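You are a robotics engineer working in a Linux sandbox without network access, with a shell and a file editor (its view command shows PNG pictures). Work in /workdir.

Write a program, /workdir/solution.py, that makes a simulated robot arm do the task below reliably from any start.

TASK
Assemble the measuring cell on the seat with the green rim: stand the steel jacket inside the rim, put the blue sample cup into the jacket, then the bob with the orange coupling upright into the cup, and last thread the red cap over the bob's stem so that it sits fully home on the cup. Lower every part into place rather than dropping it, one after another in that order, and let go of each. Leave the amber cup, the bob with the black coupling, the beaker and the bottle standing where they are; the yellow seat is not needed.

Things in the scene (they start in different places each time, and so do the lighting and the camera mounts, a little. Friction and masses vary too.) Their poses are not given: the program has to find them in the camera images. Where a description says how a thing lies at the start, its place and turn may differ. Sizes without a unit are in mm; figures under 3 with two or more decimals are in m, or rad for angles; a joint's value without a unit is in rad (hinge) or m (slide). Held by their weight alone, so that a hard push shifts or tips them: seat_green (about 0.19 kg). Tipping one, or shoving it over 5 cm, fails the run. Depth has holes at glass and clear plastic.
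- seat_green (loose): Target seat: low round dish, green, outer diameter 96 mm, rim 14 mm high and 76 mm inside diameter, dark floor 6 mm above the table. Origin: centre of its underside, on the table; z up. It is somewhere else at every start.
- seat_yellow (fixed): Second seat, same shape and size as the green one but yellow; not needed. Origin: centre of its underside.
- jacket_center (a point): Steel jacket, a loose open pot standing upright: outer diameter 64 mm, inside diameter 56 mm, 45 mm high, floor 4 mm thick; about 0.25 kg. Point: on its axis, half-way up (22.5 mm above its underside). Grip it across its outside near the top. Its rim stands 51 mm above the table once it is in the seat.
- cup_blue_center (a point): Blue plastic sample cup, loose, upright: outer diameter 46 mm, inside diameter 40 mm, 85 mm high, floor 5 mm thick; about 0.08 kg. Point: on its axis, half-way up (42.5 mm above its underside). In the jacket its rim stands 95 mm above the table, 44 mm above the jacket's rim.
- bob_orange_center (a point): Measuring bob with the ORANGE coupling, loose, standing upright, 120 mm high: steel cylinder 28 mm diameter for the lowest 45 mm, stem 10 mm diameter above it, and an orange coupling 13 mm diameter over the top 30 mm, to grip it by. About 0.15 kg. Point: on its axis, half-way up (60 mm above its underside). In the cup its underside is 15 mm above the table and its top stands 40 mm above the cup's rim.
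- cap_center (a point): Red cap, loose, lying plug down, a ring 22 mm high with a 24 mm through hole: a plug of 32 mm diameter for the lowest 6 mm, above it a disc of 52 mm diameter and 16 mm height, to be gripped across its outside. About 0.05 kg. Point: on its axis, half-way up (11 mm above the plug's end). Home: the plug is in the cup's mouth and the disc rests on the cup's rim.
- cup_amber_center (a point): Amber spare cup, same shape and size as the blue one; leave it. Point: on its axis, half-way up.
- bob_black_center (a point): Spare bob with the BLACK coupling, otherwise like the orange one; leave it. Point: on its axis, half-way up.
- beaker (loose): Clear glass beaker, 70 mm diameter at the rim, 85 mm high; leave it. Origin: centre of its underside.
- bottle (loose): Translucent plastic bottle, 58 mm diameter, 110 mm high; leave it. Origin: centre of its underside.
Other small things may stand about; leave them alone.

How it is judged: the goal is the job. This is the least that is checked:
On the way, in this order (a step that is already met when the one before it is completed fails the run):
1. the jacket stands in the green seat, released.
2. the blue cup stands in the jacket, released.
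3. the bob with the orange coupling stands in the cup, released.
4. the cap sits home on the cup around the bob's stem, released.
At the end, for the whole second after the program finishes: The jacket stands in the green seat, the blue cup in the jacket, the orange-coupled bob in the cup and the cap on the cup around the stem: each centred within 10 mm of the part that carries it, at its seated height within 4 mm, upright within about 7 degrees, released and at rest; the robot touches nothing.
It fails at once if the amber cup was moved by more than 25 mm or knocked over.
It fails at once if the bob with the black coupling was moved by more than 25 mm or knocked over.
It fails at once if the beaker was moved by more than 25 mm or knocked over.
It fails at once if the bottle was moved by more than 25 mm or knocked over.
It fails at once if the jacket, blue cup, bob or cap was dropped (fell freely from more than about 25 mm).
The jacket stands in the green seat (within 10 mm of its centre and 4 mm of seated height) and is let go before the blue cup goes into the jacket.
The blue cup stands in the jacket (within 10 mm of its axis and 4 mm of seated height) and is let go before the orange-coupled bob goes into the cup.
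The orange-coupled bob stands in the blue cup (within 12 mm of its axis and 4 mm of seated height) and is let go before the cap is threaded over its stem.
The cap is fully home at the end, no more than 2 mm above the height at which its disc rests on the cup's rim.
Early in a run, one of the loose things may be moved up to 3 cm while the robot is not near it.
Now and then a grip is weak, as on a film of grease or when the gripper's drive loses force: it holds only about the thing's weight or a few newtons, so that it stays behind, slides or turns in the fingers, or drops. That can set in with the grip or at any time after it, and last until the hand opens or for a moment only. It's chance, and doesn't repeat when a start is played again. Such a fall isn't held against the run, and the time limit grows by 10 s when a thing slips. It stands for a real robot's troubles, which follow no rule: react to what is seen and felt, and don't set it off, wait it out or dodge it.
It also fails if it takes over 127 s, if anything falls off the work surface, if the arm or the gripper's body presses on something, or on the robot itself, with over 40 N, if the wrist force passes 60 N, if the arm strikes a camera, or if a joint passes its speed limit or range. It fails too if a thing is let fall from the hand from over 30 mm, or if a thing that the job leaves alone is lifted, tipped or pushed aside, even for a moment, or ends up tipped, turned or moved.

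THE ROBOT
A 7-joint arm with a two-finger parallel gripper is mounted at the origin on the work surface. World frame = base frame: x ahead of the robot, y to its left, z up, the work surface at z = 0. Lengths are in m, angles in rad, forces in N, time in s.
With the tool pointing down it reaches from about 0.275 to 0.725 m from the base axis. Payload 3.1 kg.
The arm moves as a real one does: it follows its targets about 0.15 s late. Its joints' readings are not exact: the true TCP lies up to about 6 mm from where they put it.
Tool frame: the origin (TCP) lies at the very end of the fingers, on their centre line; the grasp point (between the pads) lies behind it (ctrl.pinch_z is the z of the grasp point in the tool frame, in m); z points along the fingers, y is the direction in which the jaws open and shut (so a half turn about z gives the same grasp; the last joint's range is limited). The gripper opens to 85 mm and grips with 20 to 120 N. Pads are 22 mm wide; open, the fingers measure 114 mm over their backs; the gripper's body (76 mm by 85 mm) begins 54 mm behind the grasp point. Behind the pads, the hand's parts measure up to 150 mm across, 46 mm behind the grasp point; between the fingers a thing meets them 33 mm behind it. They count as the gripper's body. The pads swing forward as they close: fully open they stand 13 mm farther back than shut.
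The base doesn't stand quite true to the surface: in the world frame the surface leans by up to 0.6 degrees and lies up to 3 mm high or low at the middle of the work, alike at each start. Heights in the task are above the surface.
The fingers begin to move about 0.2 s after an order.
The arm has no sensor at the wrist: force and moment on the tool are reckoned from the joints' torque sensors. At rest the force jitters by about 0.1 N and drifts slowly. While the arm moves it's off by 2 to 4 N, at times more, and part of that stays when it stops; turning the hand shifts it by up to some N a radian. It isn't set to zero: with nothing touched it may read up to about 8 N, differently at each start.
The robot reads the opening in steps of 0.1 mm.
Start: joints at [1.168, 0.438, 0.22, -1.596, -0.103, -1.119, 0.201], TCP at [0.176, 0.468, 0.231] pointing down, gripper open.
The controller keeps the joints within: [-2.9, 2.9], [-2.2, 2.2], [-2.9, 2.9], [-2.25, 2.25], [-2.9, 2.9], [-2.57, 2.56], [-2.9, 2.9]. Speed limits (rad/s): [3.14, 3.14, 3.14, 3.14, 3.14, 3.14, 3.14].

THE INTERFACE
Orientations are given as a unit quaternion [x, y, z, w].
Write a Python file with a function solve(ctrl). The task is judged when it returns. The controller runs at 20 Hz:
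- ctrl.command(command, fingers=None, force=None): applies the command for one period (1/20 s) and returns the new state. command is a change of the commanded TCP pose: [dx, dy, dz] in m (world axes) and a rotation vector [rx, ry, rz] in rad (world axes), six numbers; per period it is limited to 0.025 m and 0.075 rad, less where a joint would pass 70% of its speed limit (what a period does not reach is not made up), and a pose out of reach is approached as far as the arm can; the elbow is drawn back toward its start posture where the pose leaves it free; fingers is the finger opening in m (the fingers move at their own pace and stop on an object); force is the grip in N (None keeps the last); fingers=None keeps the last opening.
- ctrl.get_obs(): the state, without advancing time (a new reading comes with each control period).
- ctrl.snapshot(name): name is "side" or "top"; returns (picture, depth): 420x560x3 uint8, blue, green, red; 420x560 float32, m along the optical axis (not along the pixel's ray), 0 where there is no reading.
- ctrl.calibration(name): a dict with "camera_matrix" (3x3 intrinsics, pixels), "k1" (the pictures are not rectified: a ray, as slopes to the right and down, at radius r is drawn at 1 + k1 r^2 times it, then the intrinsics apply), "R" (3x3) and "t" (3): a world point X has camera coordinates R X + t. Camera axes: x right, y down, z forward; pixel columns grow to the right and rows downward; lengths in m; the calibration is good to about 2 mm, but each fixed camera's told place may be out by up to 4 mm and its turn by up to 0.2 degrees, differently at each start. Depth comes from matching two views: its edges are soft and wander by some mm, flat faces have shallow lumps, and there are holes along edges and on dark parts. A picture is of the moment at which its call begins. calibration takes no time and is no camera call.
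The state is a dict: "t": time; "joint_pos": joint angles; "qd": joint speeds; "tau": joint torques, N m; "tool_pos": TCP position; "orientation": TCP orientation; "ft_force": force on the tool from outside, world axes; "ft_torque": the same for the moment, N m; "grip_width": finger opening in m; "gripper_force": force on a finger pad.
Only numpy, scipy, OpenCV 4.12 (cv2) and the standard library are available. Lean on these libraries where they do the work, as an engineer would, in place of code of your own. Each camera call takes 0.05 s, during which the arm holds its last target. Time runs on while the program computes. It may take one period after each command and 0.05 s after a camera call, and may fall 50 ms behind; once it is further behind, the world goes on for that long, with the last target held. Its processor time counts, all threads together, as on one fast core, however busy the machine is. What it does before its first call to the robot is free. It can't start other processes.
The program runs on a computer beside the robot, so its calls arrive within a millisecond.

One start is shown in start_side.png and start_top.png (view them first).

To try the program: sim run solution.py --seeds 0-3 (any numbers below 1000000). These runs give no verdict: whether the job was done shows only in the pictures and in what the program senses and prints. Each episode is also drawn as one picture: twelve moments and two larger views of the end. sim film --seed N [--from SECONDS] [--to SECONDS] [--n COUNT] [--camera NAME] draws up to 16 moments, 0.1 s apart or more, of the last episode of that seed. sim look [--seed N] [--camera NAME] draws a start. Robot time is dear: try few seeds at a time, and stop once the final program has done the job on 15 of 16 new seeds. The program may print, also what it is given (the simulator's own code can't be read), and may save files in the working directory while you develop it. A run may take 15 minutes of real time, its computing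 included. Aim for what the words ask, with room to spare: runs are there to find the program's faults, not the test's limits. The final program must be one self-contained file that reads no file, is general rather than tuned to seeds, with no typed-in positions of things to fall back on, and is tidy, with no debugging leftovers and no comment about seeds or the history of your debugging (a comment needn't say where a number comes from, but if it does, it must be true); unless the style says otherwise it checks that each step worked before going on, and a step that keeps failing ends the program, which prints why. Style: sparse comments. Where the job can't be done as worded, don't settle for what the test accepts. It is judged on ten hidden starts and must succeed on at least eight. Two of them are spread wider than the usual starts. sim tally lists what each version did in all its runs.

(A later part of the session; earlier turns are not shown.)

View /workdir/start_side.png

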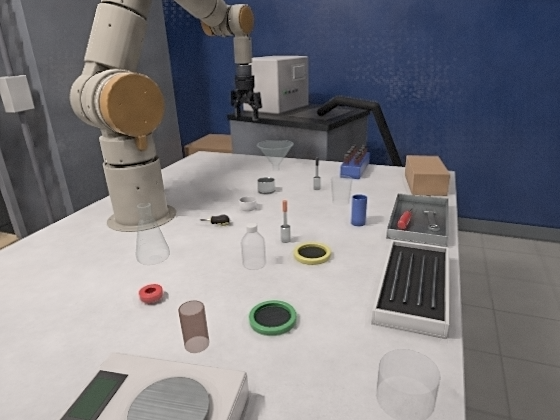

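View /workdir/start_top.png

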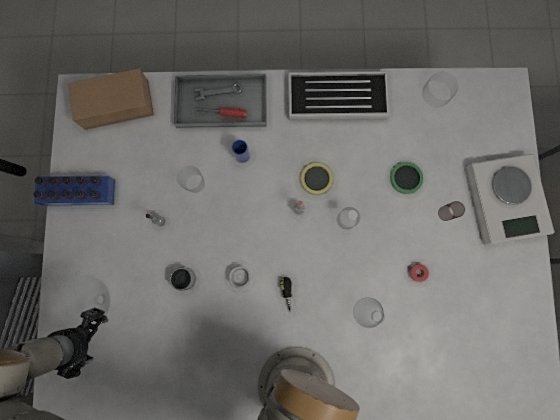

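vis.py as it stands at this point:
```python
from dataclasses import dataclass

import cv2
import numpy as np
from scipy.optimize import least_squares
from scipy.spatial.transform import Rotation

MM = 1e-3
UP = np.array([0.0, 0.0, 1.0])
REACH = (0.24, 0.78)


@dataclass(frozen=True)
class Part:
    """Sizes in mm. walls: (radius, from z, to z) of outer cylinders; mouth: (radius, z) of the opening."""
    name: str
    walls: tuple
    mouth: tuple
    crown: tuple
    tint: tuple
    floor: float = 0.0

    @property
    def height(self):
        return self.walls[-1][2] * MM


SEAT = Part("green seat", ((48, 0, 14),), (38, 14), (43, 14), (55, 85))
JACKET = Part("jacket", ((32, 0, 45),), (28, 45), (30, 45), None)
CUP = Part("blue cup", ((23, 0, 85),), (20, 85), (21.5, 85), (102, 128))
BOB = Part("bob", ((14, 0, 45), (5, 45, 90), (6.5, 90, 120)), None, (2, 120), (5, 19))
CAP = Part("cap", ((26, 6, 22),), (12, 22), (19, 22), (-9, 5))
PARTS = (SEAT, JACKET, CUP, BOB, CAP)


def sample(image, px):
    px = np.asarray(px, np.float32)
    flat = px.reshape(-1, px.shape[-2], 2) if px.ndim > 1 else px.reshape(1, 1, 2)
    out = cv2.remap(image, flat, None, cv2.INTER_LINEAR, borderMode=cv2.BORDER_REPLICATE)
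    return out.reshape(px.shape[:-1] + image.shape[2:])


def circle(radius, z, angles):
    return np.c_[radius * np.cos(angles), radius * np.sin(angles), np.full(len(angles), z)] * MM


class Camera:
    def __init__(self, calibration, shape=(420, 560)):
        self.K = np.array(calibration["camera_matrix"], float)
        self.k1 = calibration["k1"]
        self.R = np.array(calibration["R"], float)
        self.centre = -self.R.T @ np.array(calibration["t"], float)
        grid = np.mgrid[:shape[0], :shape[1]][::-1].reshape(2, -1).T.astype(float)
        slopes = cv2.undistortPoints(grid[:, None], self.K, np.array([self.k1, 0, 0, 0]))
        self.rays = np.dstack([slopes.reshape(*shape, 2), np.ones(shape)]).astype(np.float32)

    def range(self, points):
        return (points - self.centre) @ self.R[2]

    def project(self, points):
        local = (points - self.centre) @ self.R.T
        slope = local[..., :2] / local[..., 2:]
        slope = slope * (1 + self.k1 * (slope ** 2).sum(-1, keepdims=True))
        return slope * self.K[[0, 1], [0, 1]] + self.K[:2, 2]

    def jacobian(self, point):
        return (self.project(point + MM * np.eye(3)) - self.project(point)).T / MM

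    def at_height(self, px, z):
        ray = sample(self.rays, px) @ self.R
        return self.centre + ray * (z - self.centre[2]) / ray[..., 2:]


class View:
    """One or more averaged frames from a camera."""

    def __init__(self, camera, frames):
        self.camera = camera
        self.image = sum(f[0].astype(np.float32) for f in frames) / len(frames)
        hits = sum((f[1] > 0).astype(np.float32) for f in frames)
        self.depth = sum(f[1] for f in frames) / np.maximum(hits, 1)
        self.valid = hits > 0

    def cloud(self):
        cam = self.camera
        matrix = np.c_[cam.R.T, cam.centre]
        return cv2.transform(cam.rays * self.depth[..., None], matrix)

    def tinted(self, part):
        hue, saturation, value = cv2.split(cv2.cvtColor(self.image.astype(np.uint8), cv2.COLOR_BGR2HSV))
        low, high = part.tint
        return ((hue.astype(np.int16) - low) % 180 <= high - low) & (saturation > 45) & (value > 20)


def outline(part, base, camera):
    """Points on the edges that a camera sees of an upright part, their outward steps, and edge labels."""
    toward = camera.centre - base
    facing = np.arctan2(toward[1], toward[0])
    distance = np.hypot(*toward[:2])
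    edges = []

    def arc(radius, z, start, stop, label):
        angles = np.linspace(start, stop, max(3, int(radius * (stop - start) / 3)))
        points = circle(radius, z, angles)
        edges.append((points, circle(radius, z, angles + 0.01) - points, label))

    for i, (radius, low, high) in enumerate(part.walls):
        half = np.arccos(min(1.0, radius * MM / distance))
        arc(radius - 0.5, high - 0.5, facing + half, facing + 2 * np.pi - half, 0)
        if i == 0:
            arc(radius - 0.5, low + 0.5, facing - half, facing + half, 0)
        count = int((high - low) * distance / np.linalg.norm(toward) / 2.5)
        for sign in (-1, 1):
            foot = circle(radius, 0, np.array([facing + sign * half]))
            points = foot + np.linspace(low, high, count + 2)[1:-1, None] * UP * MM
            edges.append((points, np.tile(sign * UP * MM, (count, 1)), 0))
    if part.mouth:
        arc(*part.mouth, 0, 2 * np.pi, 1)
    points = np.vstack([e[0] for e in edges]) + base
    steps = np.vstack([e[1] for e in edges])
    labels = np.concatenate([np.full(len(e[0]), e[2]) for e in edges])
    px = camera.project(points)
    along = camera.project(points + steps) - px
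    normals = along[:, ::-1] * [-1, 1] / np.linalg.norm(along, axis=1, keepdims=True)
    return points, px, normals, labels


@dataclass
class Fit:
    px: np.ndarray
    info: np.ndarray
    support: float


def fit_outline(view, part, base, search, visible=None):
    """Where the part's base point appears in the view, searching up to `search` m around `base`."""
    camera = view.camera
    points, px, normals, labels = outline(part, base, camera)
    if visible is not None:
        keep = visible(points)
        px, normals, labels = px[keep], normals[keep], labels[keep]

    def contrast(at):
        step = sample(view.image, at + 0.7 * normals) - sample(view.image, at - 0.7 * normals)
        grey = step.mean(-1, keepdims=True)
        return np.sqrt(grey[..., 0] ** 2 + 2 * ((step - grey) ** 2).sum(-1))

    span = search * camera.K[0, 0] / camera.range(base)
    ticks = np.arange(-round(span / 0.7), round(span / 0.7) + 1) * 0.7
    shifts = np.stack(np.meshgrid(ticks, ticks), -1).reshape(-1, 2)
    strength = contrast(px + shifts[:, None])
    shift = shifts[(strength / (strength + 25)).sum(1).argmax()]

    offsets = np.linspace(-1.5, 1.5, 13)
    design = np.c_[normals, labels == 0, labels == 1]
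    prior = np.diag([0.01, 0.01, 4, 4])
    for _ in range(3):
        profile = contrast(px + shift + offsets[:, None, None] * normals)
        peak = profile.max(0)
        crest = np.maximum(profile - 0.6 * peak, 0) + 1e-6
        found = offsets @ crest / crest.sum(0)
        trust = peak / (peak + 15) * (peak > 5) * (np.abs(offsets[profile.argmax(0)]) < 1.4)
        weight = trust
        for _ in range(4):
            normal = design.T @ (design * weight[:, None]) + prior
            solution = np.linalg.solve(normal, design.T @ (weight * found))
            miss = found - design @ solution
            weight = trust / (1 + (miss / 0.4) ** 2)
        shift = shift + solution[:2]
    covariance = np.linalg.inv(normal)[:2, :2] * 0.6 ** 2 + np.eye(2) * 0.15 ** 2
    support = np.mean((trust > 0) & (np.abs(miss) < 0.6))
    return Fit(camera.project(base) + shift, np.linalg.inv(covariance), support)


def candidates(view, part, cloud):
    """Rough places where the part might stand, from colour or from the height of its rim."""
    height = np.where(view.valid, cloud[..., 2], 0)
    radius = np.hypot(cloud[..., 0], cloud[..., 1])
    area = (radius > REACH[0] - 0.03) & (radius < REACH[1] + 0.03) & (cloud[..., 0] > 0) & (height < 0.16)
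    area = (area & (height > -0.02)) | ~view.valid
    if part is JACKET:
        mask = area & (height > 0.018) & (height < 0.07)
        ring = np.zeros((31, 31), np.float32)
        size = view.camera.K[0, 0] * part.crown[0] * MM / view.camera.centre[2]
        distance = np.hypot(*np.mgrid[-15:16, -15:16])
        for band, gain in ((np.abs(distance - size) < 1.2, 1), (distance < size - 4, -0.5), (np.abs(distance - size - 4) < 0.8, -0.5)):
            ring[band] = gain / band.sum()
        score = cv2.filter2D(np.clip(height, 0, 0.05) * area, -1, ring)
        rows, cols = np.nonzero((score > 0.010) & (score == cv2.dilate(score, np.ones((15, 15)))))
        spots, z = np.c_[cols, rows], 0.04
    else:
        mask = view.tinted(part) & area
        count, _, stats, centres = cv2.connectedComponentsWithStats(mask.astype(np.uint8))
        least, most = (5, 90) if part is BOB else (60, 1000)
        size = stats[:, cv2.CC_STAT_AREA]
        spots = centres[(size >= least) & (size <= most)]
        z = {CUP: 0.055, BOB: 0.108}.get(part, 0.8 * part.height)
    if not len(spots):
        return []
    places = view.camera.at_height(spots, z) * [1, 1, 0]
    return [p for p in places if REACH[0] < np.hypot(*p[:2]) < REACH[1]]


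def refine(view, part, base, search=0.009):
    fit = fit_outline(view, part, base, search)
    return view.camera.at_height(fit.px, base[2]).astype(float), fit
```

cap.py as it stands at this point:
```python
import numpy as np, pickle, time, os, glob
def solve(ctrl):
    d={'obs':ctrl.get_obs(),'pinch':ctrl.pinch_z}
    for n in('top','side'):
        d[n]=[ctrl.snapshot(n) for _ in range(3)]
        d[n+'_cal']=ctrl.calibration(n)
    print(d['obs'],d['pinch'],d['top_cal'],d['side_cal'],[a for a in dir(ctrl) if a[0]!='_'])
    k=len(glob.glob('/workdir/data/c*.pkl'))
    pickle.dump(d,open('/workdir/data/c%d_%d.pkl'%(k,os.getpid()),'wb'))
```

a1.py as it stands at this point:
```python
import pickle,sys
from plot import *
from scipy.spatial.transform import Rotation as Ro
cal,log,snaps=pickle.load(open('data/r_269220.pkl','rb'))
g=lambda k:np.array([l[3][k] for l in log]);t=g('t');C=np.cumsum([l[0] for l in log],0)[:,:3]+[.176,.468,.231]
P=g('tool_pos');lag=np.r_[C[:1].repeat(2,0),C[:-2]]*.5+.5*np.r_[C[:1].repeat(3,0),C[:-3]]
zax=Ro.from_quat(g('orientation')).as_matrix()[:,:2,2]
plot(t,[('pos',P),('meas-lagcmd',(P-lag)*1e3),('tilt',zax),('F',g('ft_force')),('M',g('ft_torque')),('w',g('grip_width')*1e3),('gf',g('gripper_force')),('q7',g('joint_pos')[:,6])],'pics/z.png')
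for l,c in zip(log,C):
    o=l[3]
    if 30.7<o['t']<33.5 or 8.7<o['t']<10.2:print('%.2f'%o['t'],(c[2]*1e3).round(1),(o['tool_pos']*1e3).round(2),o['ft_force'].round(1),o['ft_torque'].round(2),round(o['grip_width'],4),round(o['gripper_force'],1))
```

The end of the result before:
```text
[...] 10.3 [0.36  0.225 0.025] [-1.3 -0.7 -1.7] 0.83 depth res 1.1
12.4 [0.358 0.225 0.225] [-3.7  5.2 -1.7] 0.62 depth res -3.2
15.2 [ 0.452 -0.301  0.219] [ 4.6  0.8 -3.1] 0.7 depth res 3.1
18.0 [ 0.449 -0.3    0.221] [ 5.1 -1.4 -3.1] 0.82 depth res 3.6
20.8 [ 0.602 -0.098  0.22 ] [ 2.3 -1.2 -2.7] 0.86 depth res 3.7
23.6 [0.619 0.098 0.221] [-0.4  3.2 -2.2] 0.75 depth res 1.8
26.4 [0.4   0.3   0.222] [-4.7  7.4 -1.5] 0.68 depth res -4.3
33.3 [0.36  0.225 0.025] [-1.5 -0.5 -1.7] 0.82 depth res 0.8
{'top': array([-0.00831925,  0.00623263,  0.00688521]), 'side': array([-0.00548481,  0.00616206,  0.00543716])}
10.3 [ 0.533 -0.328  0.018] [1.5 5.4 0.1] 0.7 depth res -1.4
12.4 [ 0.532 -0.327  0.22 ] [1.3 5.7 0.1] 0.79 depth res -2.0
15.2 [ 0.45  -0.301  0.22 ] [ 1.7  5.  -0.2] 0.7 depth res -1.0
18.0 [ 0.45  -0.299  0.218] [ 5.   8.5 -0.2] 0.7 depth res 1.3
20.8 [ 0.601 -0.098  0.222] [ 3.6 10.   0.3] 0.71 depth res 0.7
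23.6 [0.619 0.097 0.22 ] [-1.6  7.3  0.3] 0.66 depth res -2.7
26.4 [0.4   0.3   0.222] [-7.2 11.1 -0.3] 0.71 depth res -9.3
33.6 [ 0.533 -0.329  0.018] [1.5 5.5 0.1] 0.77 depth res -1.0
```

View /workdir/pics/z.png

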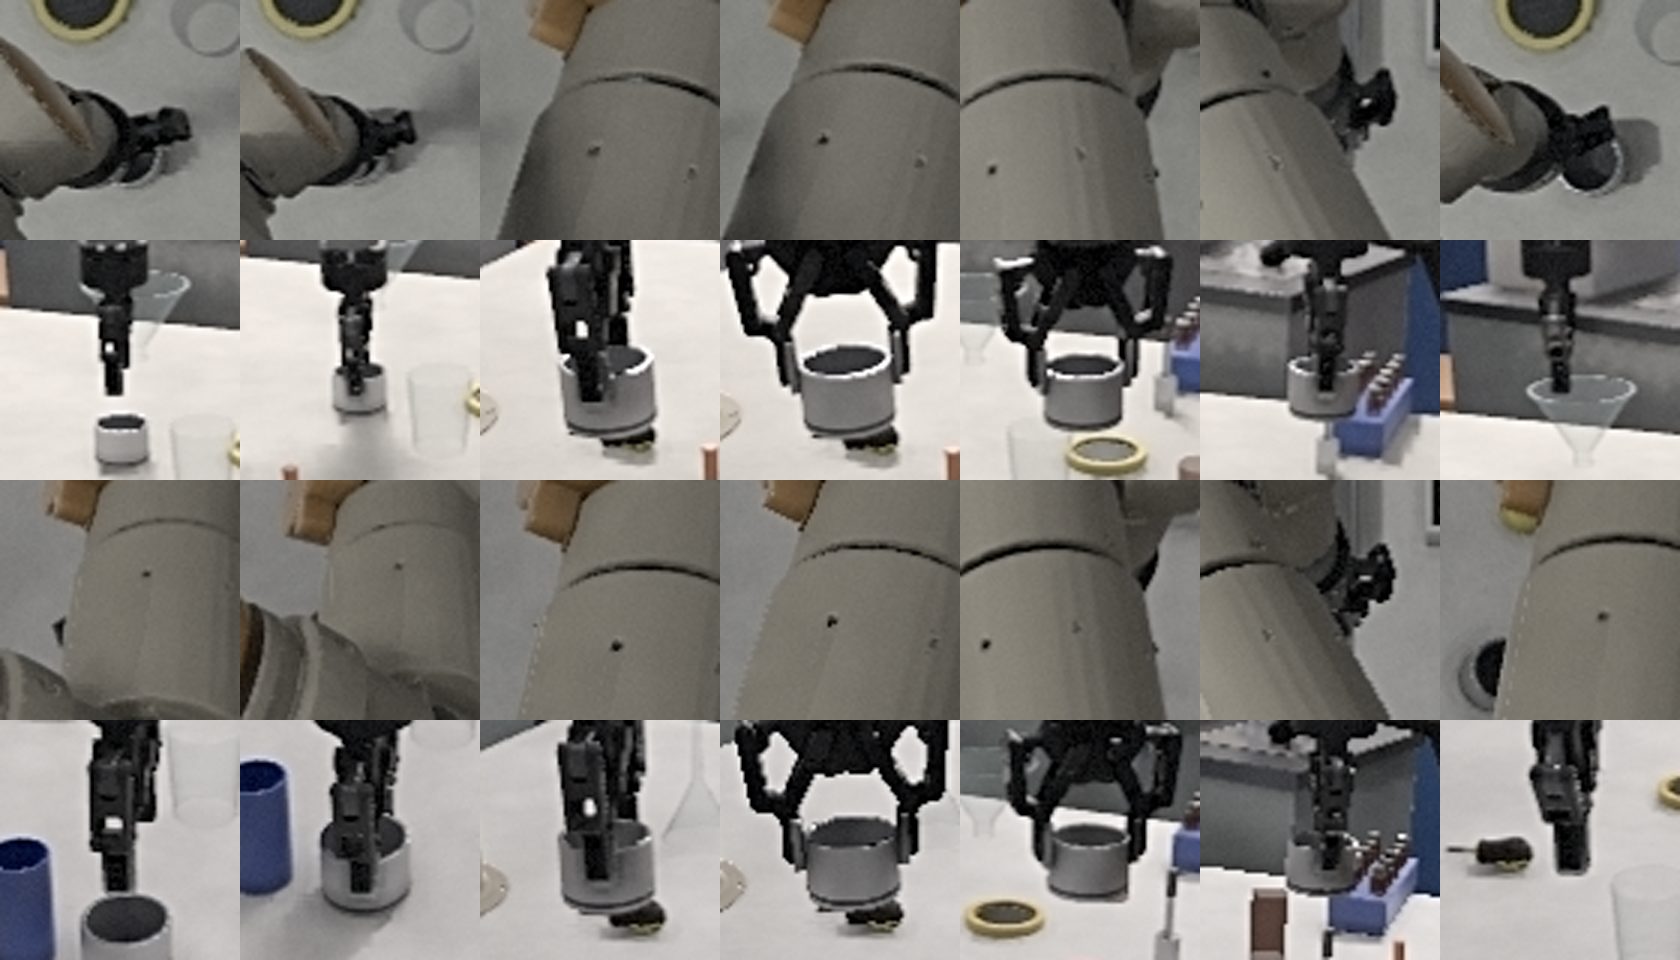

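```bash
cd /workdir; cat > solution.py <<'E'
"""Assemble the measuring cell: jacket into the green seat, blue cup, orange bob, red cap.

All poses are in a frame levelled to the table. A part's place is the centre of its underside.
"""
from collections import deque
from dataclasses import dataclass

import cv2
import numpy as np
from scipy import ndimage, sparse
from scipy.optimize import least_squares
from scipy.sparse.csgraph import dijkstra
from scipy.spatial.transform import Rotation

MM = 1e-3
DT = 0.05
UP = np.array([0.0, 0.0, 1.0])
FLAT = np.array([1.0, 1.0, 0.0])
REACH = (0.24, 0.78)
CRUISE = 0.20
FULL_OPENING = 0.085
GRIP_FORCE = 25.0
CREEP = 0.008
ATTEMPTS = 4


class Retry(Exception):
    """A step went wrong and can be started over."""


class Lost(Retry):
    """The part has left the fingers."""


class Failure(Exception):
    """The job cannot go on."""


@dataclass(frozen=True)
class Part:
    """Sizes in mm, heights from the part's underside."""
    name: str
    walls: tuple        # outer cylinders: radius, from z, to z
    mouth: tuple        # opening: radius, z
    crown: tuple        # a circle on the top face: radius, z
    hues: tuple
    grip: float = 0     # height of the TCP when gripping
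    seated: float = 0   # height of the underside above the table once assembled
    gates: tuple = ()   # heights of the underside at which it could land on a rim
    play: float = 0     # radial clearance once assembled

    @property
    def height(self):
        return self.walls[-1][2] * MM

    @property
    def radius(self):
        return self.walls[0][0] * MM

    @property
    def width(self):
        return 2 * self.walls[-1][0] * MM


SEAT = Part("green seat", ((48, 0, 14),), (38, 14), (43, 14), (52, 85))
JACKET = Part("jacket", ((32, 0, 45),), (28, 45), (30, 45), None, 16, 6, (14,), 6)
CUP = Part("blue cup", ((23, 0, 85),), (20, 85), (21.5, 85), (102, 128), 49, 10, (51,), 5)
BOB = Part("bob", ((14, 0, 45), (5, 45, 90), (6.5, 90, 120)), None, (2, 120), (5, 19), 89, 15, (95,), 6)
CAP = Part("cap", ((26, 6, 22),), (12, 22), (19, 22), (-9, 5), 4, 89, (135, 95), 4)
PARTS = (SEAT, JACKET, CUP, BOB, CAP)


def circle(radius, z, angles=np.linspace(0, 2 * np.pi, 24, endpoint=False)):
    return np.c_[radius * np.cos(angles), radius * np.sin(angles), np.full(len(angles), z)] * MM


def surface(part, base):
    return base + np.vstack([circle(r, z) for r, low, high in part.walls for z in (low, high)])


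def bearing(vector):
    return np.arctan2(vector[1], vector[0])


def pointing_down(yaw):
    return Rotation.from_euler("xz", [np.pi, yaw])


def hand_boxes(opening):
    """Half length along the jaws, half width, and height of the underside above the TCP."""
    return ((opening / 2 + 0.016, 0.013, 0.0), (opening / 2 + 0.032, 0.020, 0.034),
            (0.075, 0.020, 0.052), (0.043, 0.040, 0.070))


# ---------------------------------------------------------------- cameras

def sample(image, px):
    px = np.asarray(px, np.float32)
    flat = px.reshape(-1, px.shape[-2], 2) if px.ndim > 1 else px.reshape(1, 1, 2)
    out = cv2.remap(image, flat, None, cv2.INTER_LINEAR, borderMode=cv2.BORDER_REPLICATE)
    return out.reshape(px.shape[:-1] + image.shape[2:])


def square(size):
    return np.ones((size, size), np.uint8)


class Camera:
    SHAPE = (420, 560)

    def __init__(self, calibration):
        self.K = np.array(calibration["camera_matrix"], float)
        self.k1 = calibration["k1"]
        self.R = np.array(calibration["R"], float)
        self.centre = -self.R.T @ np.array(calibration["t"], float)
        pixels = np.indices(self.SHAPE)[::-1].reshape(2, -1).T.astype(float)
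        slopes = cv2.undistortPoints(pixels[:, None], self.K, np.array([self.k1, 0, 0, 0]))
        self.rays = np.dstack([slopes.reshape(*self.SHAPE, 2), np.ones(self.SHAPE)]).astype(np.float32)

    def range(self, points):
        return (points - self.centre) @ self.R[2]

    def project(self, points):
        local = (points - self.centre) @ self.R.T
        slope = local[..., :2] / local[..., 2:]
        slope = slope * (1 + self.k1 * (slope ** 2).sum(-1, keepdims=True))
        return slope * self.K[[0, 1], [0, 1]] + self.K[:2, 2]

    def jacobian(self, point):
        return (self.project(point + MM * np.eye(3)) - self.project(point)).T / MM

    def at_height(self, px, z):
        ray = sample(self.rays, px) @ self.R
        return self.centre + ray * (z - self.centre[2]) / ray[..., 2:]

    def silhouette(self, points, grow=0):
        mask = np.zeros(self.SHAPE, np.uint8)
        cv2.fillConvexPoly(mask, cv2.convexHull(self.project(points).round().astype(np.int32)), 1)
        return cv2.dilate(mask, square(2 * grow + 1)) > 0


class View:
    """Averaged frames of one camera, with the pixels that the robot covers."""

    def __init__(self, camera, frames, hand=()):
        self.camera = camera
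        self.image = sum(f[0].astype(np.float32) for f in frames) / len(frames)
        hits = sum((f[1] > 0).astype(np.float32) for f in frames)
        self.depth = sum(f[1] for f in frames) / np.maximum(hits, 1)
        self.valid = hits > 0
        self.cloud = cv2.transform(camera.rays * self.depth[..., None], np.c_[camera.R.T, camera.centre])
        self.height = self.cloud[..., 2] * self.valid
        self.robot = cv2.dilate((self.height > 0.22).astype(np.uint8), square(11)) > 0
        for box in hand:
            self.robot |= camera.silhouette(box, 1)

    def tinted(self, part):
        hue, saturation, value = cv2.split(cv2.cvtColor(self.image.astype(np.uint8), cv2.COLOR_BGR2HSV))
        low, high = part.hues
        least = 32 if part in (SEAT, CUP) else 48
        return ((hue.astype(np.int16) - low) % 180 <= high - low) & (saturation > least) & (value > 20)

    def sees(self, points):
        px = self.camera.project(points).round().astype(int)
        cols, rows = np.clip(px, 0, np.array(Camera.SHAPE[::-1]) - 1).T
        blocked = self.valid[rows, cols] & (self.depth[rows, cols] < self.camera.range(points) - 0.06)
        return ~(self.robot[rows, cols] | blocked)


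# ---------------------------------------------------------------- finding parts

def outline(part, base, camera):
    """Points on the part's visible edges, steps along the edges, and whether each is on the mouth."""
    toward = camera.centre - base
    facing, distance = bearing(toward), np.hypot(*toward[:2])
    edges = []

    def arc(radius, z, start, stop):
        angles = np.linspace(start, stop, max(3, int(radius * (stop - start) / 3)))
        points = circle(radius, z, angles)
        edges.append((points, circle(radius, z, angles + 0.01) - points))

    for i, (radius, low, high) in enumerate(part.walls):
        half = np.arccos(min(1.0, radius * MM / distance))
        arc(radius - 0.5, high - 0.5, facing + half, facing + 2 * np.pi - half)
        if i == 0:
            arc(radius - 0.5, low + 0.5, facing - half, facing + half)
        count = int((high - low) * distance / np.linalg.norm(toward) / 2.5)
        rise = np.linspace(low, high, count + 2)[1:-1, None] * UP * MM
        for sign in (-1, 1):
            edges.append((circle(radius, 0, np.array([facing + sign * half])) + rise, np.tile(sign * UP * MM, (count, 1))))
    outer = sum(len(e[0]) for e in edges)
    if part.mouth:
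        arc(*part.mouth, 0, 2 * np.pi)
    points, steps = (np.vstack(column) for column in zip(*edges))
    return points + base, steps, np.arange(len(points)) >= outer


@dataclass
class Fit:
    px: np.ndarray          # where the part's underside centre is in the picture
    covariance: np.ndarray
    support: float          # share of the examined outline that lies on an edge
    seen: float             # share of the outline that could be examined


def fit_outline(view, part, base, search, above=-1.0):
    """Match the outline within `search` m of `base`, leaving out what is lower than `above`."""
    camera = view.camera
    points, steps, inner = outline(part, base, camera)
    exposed = points[:, 2] > above
    keep = view.sees(points) & exposed
    if keep.sum() < 12:
        return Fit(camera.project(base), np.eye(2) * 1e4, 0.0, 0.0)
    points, steps, inner = points[keep], steps[keep], inner[keep]
    px = camera.project(points)
    along = camera.project(points + steps) - px
    normals = along[:, ::-1] * [-1, 1] / np.linalg.norm(along, axis=1, keepdims=True)

    def contrast(at):
        step = sample(view.image, at + 0.7 * normals) - sample(view.image, at - 0.7 * normals)
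        grey = step.mean(-1, keepdims=True)
        return np.sqrt(grey[..., 0] ** 2 + 2 * ((step - grey) ** 2).sum(-1))

    span = round(search * camera.K[0, 0] / camera.range(base) / 0.7)
    shifts = (np.indices((2 * span + 1,) * 2).reshape(2, -1).T - span) * 0.7
    strength = contrast(px + shifts[:, None])
    shift = shifts[(strength / (strength + 25)).sum(1).argmax()]

    # Solve for the shift; the outer edge and the mouth may each also grow a little.
    offsets = np.linspace(-1.5, 1.5, 13)
    design = np.c_[normals, ~inner, inner]
    for _ in range(3):
        profile = contrast(px + shift + offsets[:, None, None] * normals)
        peak = profile.max(0)
        crest = np.maximum(profile - 0.6 * peak, 0) + 1e-6
        found = offsets @ crest / crest.sum(0)
        weight = trust = peak / (peak + 15) * (peak > 5) * (np.abs(offsets[profile.argmax(0)]) < 1.4)
        for _ in range(4):
            normal = design.T @ (design * weight[:, None]) + np.diag([0.01, 0.01, 4, 4])
            solution = np.linalg.solve(normal, design.T @ (weight * found))
            miss = found - design @ solution
            weight = trust / (1 + (miss / 0.4) ** 2)
        shift = shift + solution[:2]
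    covariance = np.linalg.inv(normal)[:2, :2] * 0.8 ** 2 + np.eye(2) * 0.2 ** 2
    support = np.mean((trust > 0) & (np.abs(miss) < 0.6))
    return Fit(camera.project(base) + shift, covariance, support, keep.sum() / exposed.sum())


def candidates(view, part):
    """Rough places where the part may stand, by its colour or, for the jacket, by its rim."""
    area = ~view.robot & (view.height > -0.02)
    if part is JACKET:
        size = view.camera.K[0, 0] * part.crown[0] * MM / view.camera.centre[2]
        off_rim = np.hypot(*np.mgrid[-16:17, -16:17]) - size
        bands = ((np.abs(off_rim) < 1.2, 1), (off_rim < -4, -0.5), (np.abs(off_rim - 4) < 0.8, -0.5))
        ring = sum(gain * band / band.sum() for band, gain in bands)
        score = cv2.filter2D(np.clip(view.height, 0, 0.05) * area, -1, ring)
        spots = np.argwhere((score > 0.012) & (score == cv2.dilate(score, square(15))))[:, ::-1]
    else:
        _, _, stats, centres = cv2.connectedComponentsWithStats((view.tinted(part) & area).astype(np.uint8))
        least, most = (5, 100) if part is BOB else (80, 1100)
        spots = centres[(stats[:, cv2.CC_STAT_AREA] >= least) & (stats[:, cv2.CC_STAT_AREA] <= most)]
    if not len(spots):
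        return []
    places = view.camera.at_height(spots, part.height * (0.6 if part is CUP else 0.9)) * FLAT
    return [p for p in places if REACH[0] < np.hypot(*p[:2]) < REACH[1] and p[0] > 0]


def find_standing(view, part):
    """The place of the part if the top view shows it upright on the table, else None."""
    best, place = 0.5 if part is JACKET else 0.58, None
    for guess in candidates(view, part):
        fit = fit_outline(view, part, guess, 0.009)
        base = view.camera.at_height(fit.px, 0.0)
        crown = sample(view.height, view.camera.project(base + circle(*part.crown)))
        tall = 0.45 * part.height < np.percentile(crown, 90 if part is BOB else 40) < part.height + 0.012
        if fit.support > best and fit.seen > 0.85 and tall:
            best, place = fit.support, base
    return place


def face_range_error(view, part, base):
    """Measured minus expected range of the part's near face, or None if too little of it shows."""
    radius, low, high = part.walls[0]
    angles = bearing(view.camera.centre - base) + np.linspace(-0.8, 0.8, 15)
    heights = np.arange(low + 8, high - 8, 2.5)
    if not len(heights):
        return None
    points = base + np.vstack([circle(radius, z, angles) for z in heights])
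    px = view.camera.project(points)
    error = sample(view.depth, px) - view.camera.range(points)
    clear = sample(cv2.dilate(view.robot.astype(np.uint8), square(3)), px) == 0
    error = error[clear & (np.abs(error) < 0.025)]
    return np.median(error) if len(error) > 30 else None


def table_points(view):
    points = view.cloud[::6, ::6][view.valid[::6, ::6]].astype(float)
    distance = np.hypot(points[:, 0], points[:, 1])
    points = points[(points[:, 0] > 0.2) & (distance < 0.75) & (np.abs(points[:, 2]) < 0.018)]
    for tolerance in (0.007, 0.004, 0.004):
        design = np.c_[points[:, :2], np.ones(len(points))]
        plane = np.linalg.lstsq(design, points[:, 2], rcond=None)[0]
        points = points[np.abs(design @ plane - points[:, 2]) < tolerance]
    return points, plane


def register(cameras, frames):
    """Move both cameras into one table-level frame. Returns that frame's turn and shift from the robot's."""
    told = [(c.R, c.centre) for c in cameras]
    floors, planes = zip(*(table_points(View(c, f)) for c, f in zip(cameras, frames)))

    def levelling(plane):
        return Rotation.from_rotvec([-plane[1], plane[0], 0]), -plane[2] * UP

    def mount(index, plane, error):
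        turn, shift = levelling(plane)
        aim = (turn * Rotation.from_rotvec(error[3:])).as_matrix()
        cameras[index].R = told[index][0] @ aim.T
        cameras[index].centre = turn.apply(told[index][1] + error[:3]) + shift
        return (floors[index] - told[index][1]) @ aim[2] + cameras[index].centre[2]

    for i in range(2):
        mount(i, planes[i], np.zeros(6))
    top, side = (View(c, f) for c, f in zip(cameras, frames))
    pairs = []
    for part in PARTS:
        base = find_standing(top, part)
        if base is not None:
            fit = fit_outline(side, part, base, 0.012)
            if fit.support > 0.68 and fit.seen > 0.6:
                pairs.append((top.camera.project(base), fit.px))

    def residuals(x):
        out = [x[3:] / np.tile([2.3 * MM] * 3 + [0.0015] * 3, 2)]
        for i in range(2):
            heights = mount(i, x[:3], x[3 + 6 * i:9 + 6 * i])
            out.append(heights / (0.0003 * np.sqrt(len(heights))))
        for from_top, from_side in pairs:
            miss = (cameras[1].project(cameras[0].at_height(from_top, 0.0)) - from_side) / 0.3
            out.append(miss / (1 + miss @ miss / 9) ** 0.35)
        return np.concatenate(out)

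    start = np.r_[np.mean(planes, axis=0), np.zeros(12)]
    x = least_squares(residuals, start, x_scale=MM, max_nfev=12).x
    residuals(x)
    return levelling(x[:3])


# ---------------------------------------------------------------- free space

class Obstacles:
    """Height map of what neither camera can see past. Holes in the depth (glass) count as solid."""
    CELL = 0.006
    ORIGIN = np.array([0.0, -0.72])
    SHAPE = (142, 241)
    LEVELS = np.arange(0.018, 0.2, 0.012)

    def __init__(self, cameras):
        self.cameras = cameras
        self.xy = self.ORIGIN + np.moveaxis(np.indices(self.SHAPE), 0, -1) * self.CELL
        voxels = np.stack([np.dstack([self.xy, np.full(self.SHAPE, z)]) for z in self.LEVELS])
        self.ranges = [c.range(voxels).astype(np.float32) for c in cameras]
        self.pixels = []
        for camera in cameras:
            px = np.clip(camera.project(voxels).round(), 0, np.array(Camera.SHAPE[::-1]) - 1).astype(np.int32)
            self.pixels.append(px[..., 1] * Camera.SHAPE[1] + px[..., 0])
        self.sight = [np.zeros(Camera.SHAPE, np.float32) for _ in cameras]

    def update(self, views):
        for sight, view in zip(self.sight, views):
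            depth = cv2.erode(self.filled(view), square(3))
            sight[~view.robot] = depth[~view.robot]

    @staticmethod
    def filled(view):
        glass = cv2.morphologyEx((~view.valid).astype(np.uint8), cv2.MORPH_OPEN, square(2)) > 0
        return np.where(view.valid | glass, view.depth, cv2.dilate(view.depth, square(3)))

    def erase(self, part, base):
        self.sight[0][self.cameras[0].silhouette(surface(part, base), 4)] = np.inf

    def heights(self):
        solid = np.ones(self.ranges[0].shape, bool)
        for sight, pixels, ranges in zip(self.sight, self.pixels, self.ranges):
            solid &= sight.ravel()[pixels] < ranges + 0.004
        # Only what reaches down to the table is real; the rest is crossing shadows.
        labels, _ = ndimage.label(solid, np.ones((3, 3, 3)))
        grounded = np.zeros(labels.max() + 1, bool)
        grounded[labels[:2]] = True
        grounded[0] = False
        tops = (self.LEVELS + 0.010).astype(np.float32)
        return (grounded[labels] * tops[:, None, None]).max(0)

    def index(self, points):
        return np.clip((points[..., :2] - self.ORIGIN) / self.CELL, 0, np.array(self.SHAPE) - 1)

    def clearances(self, heights, tcp, opening, yaws):
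        """Sideways room of the hand at `tcp` for each yaw."""
        offsets = self.xy - tcp[:2]
        near = np.linalg.norm(offsets, axis=-1) < 0.12
        room = np.full(len(yaws), 0.05)
        for length, width, z in hand_boxes(opening):
            points = offsets[near & (heights > tcp[2] + z)]
            across = np.abs(points @ [np.cos(yaws), np.sin(yaws)]) - width
            along = np.abs(points @ [-np.sin(yaws), np.cos(yaws)]) - length
            gap = np.hypot(np.maximum(across, 0), np.maximum(along, 0)) + np.minimum(np.maximum(across, along), 0)
            room = np.minimum(room, gap.min(0, initial=0.05))
        return room

    def route(self, heights, start, goal, bodies, floor):
        """A TCP path that keeps low by going round things. bodies: (radius, underside above the TCP)."""
        lowest = np.full(self.SHAPE, floor, np.float32)
        for radius, z in bodies:
            size = 2 * int(np.ceil((radius + 0.014) / self.CELL)) + 1
            disc = cv2.getStructuringElement(cv2.MORPH_ELLIPSE, (size, size))
            lowest = np.maximum(lowest, cv2.dilate(heights, disc) + 0.014 - z)
        distance = np.linalg.norm(self.xy, axis=-1)
        cost = 1 + 35 * cv2.GaussianBlur(cv2.dilate(lowest, square(3)) - floor, (0, 0), 1.5)
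        cost = (cost + 300 * np.maximum(np.abs(distance - 0.51) - 0.19, 0))[::2, ::2]

        nodes = np.arange(cost.size).reshape(cost.shape)
        links = []
        for di, dj in ((0, 1), (1, 0), (1, 1), (1, -1), (1, 2), (2, 1), (1, -2), (2, -1)):
            a = nodes[:-2, 2:-2].ravel()
            b = a + di * cost.shape[1] + dj
            links.append((np.hypot(di, dj) * (cost.flat[a] + cost.flat[b]), a, b))
        weights, a, b = map(np.concatenate, zip(*links))
        first, node = (nodes[tuple((self.index(p) // 2).astype(int))] for p in (start, goal))
        graph = sparse.csr_matrix((weights, (a, b)), (cost.size,) * 2)
        previous = dijkstra(graph, False, first, return_predecessors=True)[1]
        corners = []
        while node >= 0:
            corners.append(self.xy[::2, ::2].reshape(-1, 2)[node])
            node = previous[node]

        path = smoothed(resampled(np.array([start[:2], *corners[-2:0:-1], goal[:2]]), 0.004), 4)
        needed = ndimage.map_coordinates(lowest, self.index(path).T, order=0)
        needed[[0, -1]] = np.maximum(needed[[0, -1]], [start[2], goal[2]])
        needed = ndimage.maximum_filter1d(needed, 3)
        steps = np.arange(len(path))
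        z = (needed - 0.006 * np.abs(steps - steps[:, None])).max(1)
        return smoothed(resampled(np.vstack([start, np.c_[path, z], goal]), 0.003), 2)


def resampled(path, spacing):
    run = np.r_[0, np.cumsum(np.linalg.norm(np.diff(path, axis=0), axis=1))]
    stations = np.linspace(0, run[-1], int(run[-1] / spacing) + 2)
    return np.stack([np.interp(stations, run, column) for column in path.T], 1)


def smoothed(path, sigma):
    pad = 4 * sigma
    longer = np.pad(path, ((pad, pad), (0, 0)), "reflect", reflect_type="odd")
    return ndimage.gaussian_filter1d(longer, sigma, axis=0)[pad:-pad]


# ---------------------------------------------------------------- the arm

class HandEye:
    """Kalman filter for the arm's position error (a smooth field) and the held part's offset in the fingers."""
    FIELD = np.array([3.5 * MM, 0.008, 0.008, 0.007, 0.015, 0.015, 0.015])

    def __init__(self):
        self.x = np.zeros(3 * len(self.FIELD) + 3)
        self.P = np.diag(np.r_[np.repeat(self.FIELD, 3), 0, 0, 0] ** 2)

    @staticmethod
    def design(tcp, axes=np.zeros((3, 3))):
        x, y, z = tcp - [0.5, 0, 0.05]
        return np.c_[np.kron([1, x, y, z, x * x, x * y, y * y], np.eye(3)), axes]

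    def error(self, tcp):
        return self.design(tcp) @ self.x

    def offset(self, tcp, axes):
        """From the TCP as read to the held part's place."""
        return self.design(tcp, axes) @ self.x

    def regrip(self, offset, spread):
        self.x[-3:] = offset
        self.P[-3:] = self.P[:, -3:] = 0
        self.loosen(spread)

    def loosen(self, spread):
        self.P[-3:, -3:] += np.diag(np.square(spread))

    def observe(self, tcp, axes, rows, miss, noise, gate=25.0):
        """`rows` times the part's place was measured `miss` off the estimate. False if that is implausible."""
        H = np.atleast_2d(rows) @ self.design(tcp, axes)
        miss = np.atleast_1d(miss)
        weight = np.linalg.inv(H @ self.P @ H.T + noise)
        if miss @ weight @ miss > gate:
            return False
        gain = self.P @ H.T @ weight
        self.x += gain @ miss
        self.P -= gain @ H @ self.P
        return True


class Arm:
    def __init__(self, ctrl, turn, shift):
        self.ctrl, self.turn, self.shift = ctrl, turn, shift
        self.forces = deque(maxlen=4)
        self.read(ctrl.get_obs())
        self.target, self.attitude = self.tcp, self.rotation
        self.yaw = bearing(self.axes[:, 0])
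        self.opening = FULL_OPENING
        self.load = None

    def read(self, obs):
        self.obs = obs
        self.tcp = self.turn.apply(obs["tool_pos"]) + self.shift
        self.rotation = self.turn * Rotation.from_quat(obs["orientation"])
        self.axes = self.rotation.as_matrix()
        self.width = obs["grip_width"]
        self.forces.append(obs["ft_force"][2])

    def step(self, target=None, attitude=None):
        target = self.target if target is None else target
        attitude = self.attitude if attitude is None else attitude
        change = self.turn.inv().apply([target - self.target, (attitude * self.attitude.inv()).as_rotvec()])
        self.target, self.attitude = target, attitude
        self.read(self.ctrl.command(change.ravel(), fingers=self.opening, force=GRIP_FORCE))
        if self.load and self.width < self.load.width - 0.006:
            name, self.load = self.load.name, None
            self.opening = self.width
            raise Lost(f"the {name} slipped out of the fingers")

    def wait(self, seconds):
        for _ in range(round(seconds / DT)):
            self.step()

    def follow(self, path, yaw=None, speed=0.3, acceleration=0.6):
        yaw = self.yaw if yaw is None else yaw
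        begin = self.attitude
        tilt = (begin.inv() * pointing_down(self.yaw)).as_rotvec()
        spin, self.yaw = yaw - self.yaw, yaw
        run = np.r_[0, np.cumsum(np.linalg.norm(np.diff(path, axis=0), axis=1))]
        ramp = max(min(speed / acceleration, np.sqrt(run[-1] / acceleration)), min(abs(spin), 0.4), DT)
        cruise = max(run[-1] / speed, abs(spin) / 1.2, ramp)
        pace = np.convolve(np.ones(int(np.ceil(cruise / DT))), np.ones(int(np.ceil(ramp / DT))))
        for share in np.cumsum(pace) / pace.sum():
            point = np.array([np.interp(share * run[-1], run, column) for column in path.T])
            try:
                self.step(point, Rotation.from_rotvec(share * spin * UP) * begin * Rotation.from_rotvec(share * tilt))
            finally:
                self.yaw = yaw - (1 - share) * spin

    def move(self, goal, yaw=None, speed=0.2):
        self.follow(np.array([self.target, goal]), yaw, speed)

    def rise(self, z, speed=0.2):
        if z > self.target[2]:
            self.move(self.target * FLAT + z * UP, speed=speed)

    def settle(self):
        """Come to rest; if the arm stands off its target, make up the difference."""
        self.wait(0.35)
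        goal = self.target
        if np.linalg.norm(self.tcp - goal) > 0.003 or (self.rotation * self.attitude.inv()).magnitude() > 0.008:
            self.wait(0.15)
            self.target, self.attitude = self.tcp, self.rotation
            self.move(goal)
            self.wait(0.35)

    def fingers(self, opening):
        self.opening = opening
        self.wait(0.3)
        for _ in range(20):
            before = self.width
            self.step()
            if abs(self.width - before) < 0.3 * MM:
                break

    def descend(self, goal, slow_zones, speed, creep=CREEP):
        """Go down to `goal`, creeping through the given height ranges. True if stopped by a touch."""
        level = np.mean(self.forces)
        pace, trim, rest = 0.0, np.zeros(3), 3
        while rest:
            z = self.target[2]
            ahead = [max(z - high, 0) for low, high in slow_zones if z > low] + [max(z - goal[2], 0)]
            pace = min(speed, pace + 0.3 * DT, np.sqrt(creep ** 2 + 0.3 * min(ahead)), max(creep, min(ahead) / (2 * DT)))
            trim = np.clip(trim + 0.1 * (goal - self.tcp) * FLAT, -1.5 * MM, 1.5 * MM)
            self.step((goal + trim) * FLAT + max(z - pace * DT, goal[2]) * UP)
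            rest -= z <= goal[2]
            push = self.forces[-1] - level
            if push > (3.5 if pace <= creep else 6.0):
                self.step(self.target * FLAT + (self.tcp[2] + 0.2 * MM) * UP)
                self.wait(0.15)
                return True
            level += 0.1 * push
        return False

    def hand(self, error):
        """Corners of boxes that enclose the two fingers and the body."""
        half = self.width / 2
        boxes = [(0.013, (s * half, s * (half + 0.014)), (0.001, -0.045)) for s in (-1, 1)]
        boxes += [(0.021, (s * min(half, 0.012), s * (half + 0.036)), (-0.050, -0.12)) for s in (-1, 1)]
        boxes += [(0.016, (s * half, s * (half + 0.032)), (-0.036, -0.06)) for s in (-1, 1)]
        boxes.append((0.045, (-0.045, 0.045), (-0.068, -0.25)))
        corners = [np.array([(x, y, z) for x in (-w, w) for y in ys for z in zs]) for w, ys, zs in boxes]
        return [self.tcp + error + c @ self.axes.T for c in corners]


# ---------------------------------------------------------------- the job

class Assembly:
    NAMES = ("top", "side")

    def __init__(self, ctrl):
        self.ctrl = ctrl
        self.cameras = [Camera(ctrl.calibration(name)) for name in self.NAMES]
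        self.obstacles = None
        frames = [[ctrl.snapshot(name) for _ in range(3)] for name in self.NAMES]
        self.arm = Arm(ctrl, *register(self.cameras, frames))
        self.obstacles = Obstacles(self.cameras)
        self.eye = HandEye()
        self.places = {}
        self.stack = [SEAT]
        self.survey()

    def view(self, index, count=2):
        hand = self.arm.hand(self.eye.error(self.arm.tcp))
        return View(self.cameras[index], [self.ctrl.snapshot(self.NAMES[index]) for _ in range(count)], hand)

    def survey(self):
        """Look with both cameras. Returns the loose parts that the top camera found."""
        self.top, self.side = self.view(0), self.view(1)
        self.obstacles.update((self.top, self.side))
        loose = PARTS[len(self.stack):] if len(self.stack) > 1 else PARTS
        found = {part: find_standing(self.top, part) for part in loose}
        found = {part: place for part, place in found.items() if place is not None}
        self.places.update(found)
        return found

    def heights(self):
        heights = self.obstacles.heights()
        for part in self.stack:
            if part in self.places:
                place = self.places[part]
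                covered = np.linalg.norm(self.obstacles.xy - place[:2], axis=-1) < part.radius
                heights[covered] = np.maximum(heights[covered], place[2] + part.height)
        return heights

    def travel(self, goal, yaw):
        arm, load = self.arm, self.arm.load
        bodies = [(np.hypot(length, width), z) for length, width, z in hand_boxes(max(arm.width, arm.opening))]
        if load:
            hang = self.eye.x[-1]
            bodies.append((load.radius + abs(self.eye.x[-3]), -hang))
        path = self.obstacles.route(self.heights(), arm.target, goal, bodies, hang + 0.028 if load else 0.16)
        arm.follow(path, yaw, 0.22 if load else 0.36)
        arm.settle()

    def choose_yaw(self, tcp, opening):
        """Room for the hand comes first, then jaws along the side camera's line of sight."""
        yaws = bearing(tcp) + np.linspace(-2.1, 2.3, 89)
        room = self.obstacles.clearances(self.heights(), tcp, opening, yaws)
        askew = np.cos(yaws - bearing(tcp - self.cameras[1].centre)) ** 2
        best = (np.minimum(room, 0.02) - 0.005 * askew - 0.001 * np.abs(yaws - self.arm.yaw)).argmax()
        print("yaw", yaws[best].round(2), "room", room[best].round(3), "askew", askew[best].round(2))  # DBG
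        return yaws[best]

    def locate(self, part):
        """Find the part from above, swinging the arm out of the picture if need be."""
        origin = bearing(self.arm.target)
        away = -1 if origin > 0.3 else 1
        for swing in (0.0, 0.9 * away, -0.9 * away, 1.8 * away):
            if swing:
                angle = np.clip(origin + swing, -1.25, 1.25)
                yaw = np.clip(self.arm.yaw, angle - 2.0, angle + 2.0)
                self.travel(np.array([0.42 * np.cos(angle), 0.42 * np.sin(angle), CRUISE]), yaw)
            if part in self.survey() and SEAT in self.places:
                return self.places[part]
        raise Failure(f"cannot see the {part.name} standing on the table" if SEAT in self.places else "cannot see the green seat")

    def disturbed(self, part):
        """Has the part, or anything near it, moved since the last survey?"""
        base, old, new = self.places[part], self.side, self.view(1)
        camera = new.camera
        around = camera.silhouette(base + np.vstack([circle(150, 0), circle(150, 80)]))
        changed = (np.abs(Obstacles.filled(old) - Obstacles.filled(new)) > 0.03) & around & ~old.robot & ~new.robot
        count = cv2.morphologyEx(changed.astype(np.uint8), cv2.MORPH_OPEN, square(4)).sum()
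        before, now = (fit_outline(view, part, base, 0.010) for view in (old, new))
        moved = np.linalg.norm(camera.at_height(now.px, base[2]) - base)
        print("check", count, round(before.support, 2), round(now.support, 2), round(now.seen, 2), moved.round(4))  # DBG
        clear = min(before.seen, now.seen) > 0.4 and before.support > 0.65
        return count > 60 or (clear and (now.support < before.support - 0.2 or np.linalg.norm(now.px - before.px) > 1.3))

    def pick(self, part, nudge=0.0):
        arm, eye = self.arm, self.eye
        base = self.places[part]
        grip = base + part.grip * MM * UP
        opening = min(part.width + 0.026, FULL_OPENING)
        self.obstacles.erase(part, base)
        yaw = self.choose_yaw(grip, opening)
        grip = grip - eye.error(grip) + nudge * pointing_down(yaw).apply([0, 1, 0])
        top = grip[2] + part.height - part.grip * MM
        arm.opening = opening
        self.travel(grip * FLAT + (top + 0.03) * UP, yaw)
        if self.disturbed(part):
            raise Retry(f"something moved near the {part.name}")

        # Open pads stand back from the TCP, so they pass the part's top that much later.
        passing = top - 0.013 * (opening / FULL_OPENING) ** 2.6
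        if arm.descend(grip, [(passing - 0.005, passing + 0.005)], 0.06, creep=0.012):
            raise Retry(f"a finger touched something on the way down to the {part.name}")
        arm.fingers(0.0)
        if abs(arm.width - part.width) > 0.005:
            arm.fingers(opening)
            raise Retry(f"the fingers did not close on the {part.name}")
        arm.load = part

        eye.regrip([0, 0, part.grip * MM], [0.008, 0.4 * MM, 0.008])
        rows = np.array([arm.axes[:, 0], UP])
        eye.observe(arm.tcp, arm.axes, rows, rows @ (base - self.held()), np.diag([MM, 0.4 * MM]) ** 2)
        self.measure_held(slack=False)
        eye.loosen([0.5 * MM] * 3)
        arm.rise(arm.target[2] + 0.02, 0.08)

    def held(self):
        return self.arm.tcp + self.eye.offset(self.arm.tcp, self.arm.axes)

    def measure_held(self, slack=True):
        """Update the held part's place from the side camera. With `slack` it may have slid in the fingers."""
        arm, eye, part = self.arm, self.eye, self.arm.load
        view = self.view(1)
        camera = view.camera
        used = False
        for search in (0.010, 0.030)[:1 + slack]:
            guess = self.held()
            fit = fit_outline(view, part, guess, search)
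            print("held %.1f" % arm.obs["t"], part.name, round(fit.support, 2), round(fit.seen, 2), (fit.px - camera.project(guess)).round(1), end=" ")  # DBG
            if fit.support < 0.6 or fit.seen < 0.25:
                continue
            reading = (arm.tcp, arm.axes, camera.jacobian(guess), fit.px - camera.project(guess), fit.covariance)
            used = eye.observe(*reading, gate=14)
            if not used and slack:
                eye.loosen([0.004, 0, 0.015])
                used = eye.observe(*reading)
            if used:
                break
        error = face_range_error(view, part, self.held()) if used else None
        if error is not None:
            eye.observe(arm.tcp, arm.axes, camera.R[2], error, (2 * MM) ** 2, gate=12)
        print(used, "range", error and round(error * 1e3, 1), "err", (eye.error(arm.tcp) * 1e3).round(1), "hold", (eye.x[-3:] * 1e3).round(1))  # DBG
        return used, view

    def aim(self, part):
        """Where the part belongs. The cap has to suit both the cup and the bob."""
        axis = 0.65 * self.places[CUP] + 0.35 * self.places[BOB] if part is CAP else self.places[self.stack[-1]]
        return axis * FLAT + part.seated * MM * UP

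    def insert(self, part):
        arm, eye = self.arm, self.eye
        hover = (part.gates[0] + (25 if part is JACKET else 14)) * MM
        goal = self.aim(part)
        yaw = self.choose_yaw(goal + part.grip * MM * UP, part.width + 0.014)
        self.travel(goal * FLAT + hover * UP - eye.offset(goal, pointing_down(yaw).as_matrix()), yaw)
        sight = bearing(goal - self.cameras[1].centre)
        for nudge in (0, 0, 3, -3):
            self.measure_held()
            goal = self.aim(part) + circle(nudge, 0, np.array([sight]))[0]
            offset = self.held() - arm.tcp
            arm.move((goal - offset) * FLAT + arm.target[2] * UP, speed=0.05)
            zones = [np.array([z - 3, z + 3.5]) * MM - offset[2] for z in (*part.gates, part.seated)]
            zones[-1][0] = -np.inf
            touched = arm.descend(goal - offset - 0.004 * UP, zones, 0.035)
            short = self.held()[2] - goal[2]
            print("lowered %.1f" % arm.obs["t"], touched, "short %.1f" % (short * 1e3), ((self.held() - goal) * 1e3).round(1))  # DBG
            if short < (0.003 if part is CAP else 0.0045):
                if touched:
                    eye.observe(arm.tcp, arm.axes, UP, -short, (0.4 * MM) ** 2)
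                    self.measure_held(slack=False) if part is JACKET else None
                place = self.held() * FLAT + goal[2] * UP
                self.release()
                return place
            arm.rise(hover - offset[2], 0.08)
            arm.settle()
        raise Failure(f"the {part.name} keeps landing on a rim")

    def release(self):
        arm = self.arm
        part, arm.load = arm.load, None
        arm.fingers(part.width + 0.014)
        arm.rise(max(arm.target[2] + 0.05, CRUISE if part is CAP else 0.17))

    def confirm(self, part, expected):
        """Check from the side that the part stands in its place, and note exactly where."""
        self.arm.wait(0.1)
        view = self.view(1)
        cover = {JACKET: 0.016, CUP: 0.045, BOB: 0.100, CAP: 0.0}[part]
        fit = fit_outline(view, part, expected, 0.008, cover)
        rows = view.camera.jacobian(expected)[:, :2]
        miss = fit.px - view.camera.project(expected)
        prior = np.eye(2) * (1.2 * MM) ** 2
        shift = prior @ rows.T @ np.linalg.solve(rows @ prior @ rows.T + fit.covariance, miss)
        place = expected + np.r_[shift, 0]
        off = place - self.aim(part)
        print("confirm", part.name, round(fit.support, 2), round(fit.seen, 2), miss.round(1), "off", (off * 1e3).round(1))  # DBG
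        if fit.support < 0.55 or np.linalg.norm(off) > (part.play + 2) * MM:
            return False
        self.places[part] = place
        self.stack.append(part)
        return True

    def mount(self, part):
        for attempt in range(ATTEMPTS):
            try:
                self.locate(part)
                self.pick(part)
                if self.confirm(part, self.insert(part)):
                    return
                raise Retry(f"the {part.name} is not seated")
            except Retry as trouble:
                print(f"{trouble}; starting this step again")
                self.arm.rise(CRUISE)
                if self.confirm(part, self.aim(part)):
                    return
        raise Failure(f"the {part.name} was not in place after {ATTEMPTS} attempts")


def solve(ctrl):
    try:
        job = Assembly(ctrl)
        for part in PARTS[1:]:
            job.mount(part)
            print(f"{part.name} in place")
        job.arm.wait(0.3)
    except Failure as reason:
        print(f"stopped: {reason}")
E
python3 - <<'E'
s=open('solution.py').read()
s=s.replace("""        ray = sample(self.rays, px) @ self.R
""","""        seen = (np.asarray(px, float) - self.K[:2, 2]) / self.K[[0, 1], [0, 1]]
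        slope = seen
        for _ in range(4):
            slope = seen / (1 + self.k1 * (slope ** 2).sum(-1, keepdims=True))
        ray = slope @ self.R[:2] + self.R[2]
""")
open('solution.py','w').write(s)
E
cat > t2.py <<'E'
import pickle,glob,time
import solution as S
from solution import *
class Fake:
    def __init__(s,d):s.d=d;s.k=0
    def calibration(s,n):return s.d[n+'_cal']
    def snapshot(s,n):s.k+=1;return s.d[n][s.k%3]
    def get_obs(s):return s.d['obs']
ims=[]
for f in sorted(glob.glob('data/c*.pkl')):
    d=pickle.load(open(f,'rb'));t=time.process_time();j=Assembly(Fake(d));t1=time.process_time()
    print('%.2fs'%(t1-t),j.arm.turn.as_rotvec().round(4),j.arm.shift.round(4),[((j.cameras[1].at_height(fit_outline(j.side,p,b,.006).px,0)-b)[:2]*1e3).round(1).tolist() for p,b in j.places.items()],len(j.places))
    H=j.heights();im=cv2.resize(cv2.applyColorMap((H/.21*255).astype('u1'),cv2.COLORMAP_TURBO),None,fx=3,fy=3,interpolation=0)
    for p in PARTS[1:]:
        b=j.places[p];j.obstacles.erase(p,b);j.choose_yaw(b+UP*p.grip*MM,min(.085,p.width+.026))
        bodies=[(np.hypot(l,w),z) for l,w,z in hand_boxes(p.width)]+[(p.radius,-p.grip*MM)]
        t=time.process_time()
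        path=j.obstacles.route(j.heights(),b+UP*(p.grip+20)*MM,j.places[SEAT]+UP*(p.grip+p.gates[0]+14)*MM,bodies,p.grip*MM+.028)
        print('  ',p.name,len(path)*.003,(np.percentile(path[:,2],[50,100])-p.grip*MM).round(3),'%.2fs'%(time.process_time()-t))
        cv2.polylines(im,[(j.obstacles.index(path)[:,::-1]*3+1).astype('i4')],False,{JACKET:(200,)*3,CUP:(255,128,0),BOB:(0,160,255),CAP:(0,0,255)}[p],1)
    ims.append(im[::-1,::-1])
cv2.imwrite('pics/z.png',np.vstack([np.hstack(ims[i:i+2]) for i in range(0,8,2)]))
E
OMP_NUM_THREADS=1 OPENBLAS_NUM_THREADS=1 python3 t2.py
```

```text
0.31s [-0.0034 -0.0095  0.    ] [-0.     -0.     -0.0083] [[-0.5, 0.4], [0.2, -0.7], [0.2, -0.6], [0.3, 0.1], [-0.7, 0.5]] 5
yaw 0.51 room 0.023 askew 0.01
   jacket 0.327 [0.028 0.042] 0.02s
yaw 0.61 room 0.02 askew 0.09
   blue cup 0.8310000000000001 [0.028 0.123] 0.02s
yaw 0.44 room 0.05 askew 0.01
   bob 0.363 [0.028 0.109] 0.02s
yaw 0.32 room 0.015 askew 0.0
   cap 0.8130000000000001 [0.054 0.18 ] 0.02s
0.27s [-0.0061 -0.011   0.    ] [-0.     -0.     -0.0076] [[0.5, 0.0], [-0.3, -0.2], [-0.2, -0.3], [-0.3, 0.4]] 4
yaw 0.51 room 0.034 askew 0.01
   jacket 0.801 [0.028 0.042] 0.02s
Traceback (most recent call last):
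  File "/workdir/t2.py", line 15, in <module>
    b=j.places[p];j.obstacles.erase(p,b);j.choose_yaw(b+UP*p.grip*MM,min(.085,p.width+.026))
      ~~~~~~~~^^^
KeyError: Part(name='blue cup', walls=((23, 0, 85),), mouth=(20, 85), crown=(21.5, 85), hues=(102, 128), grip=49, seated=10, gates=(51,), play=5)
```

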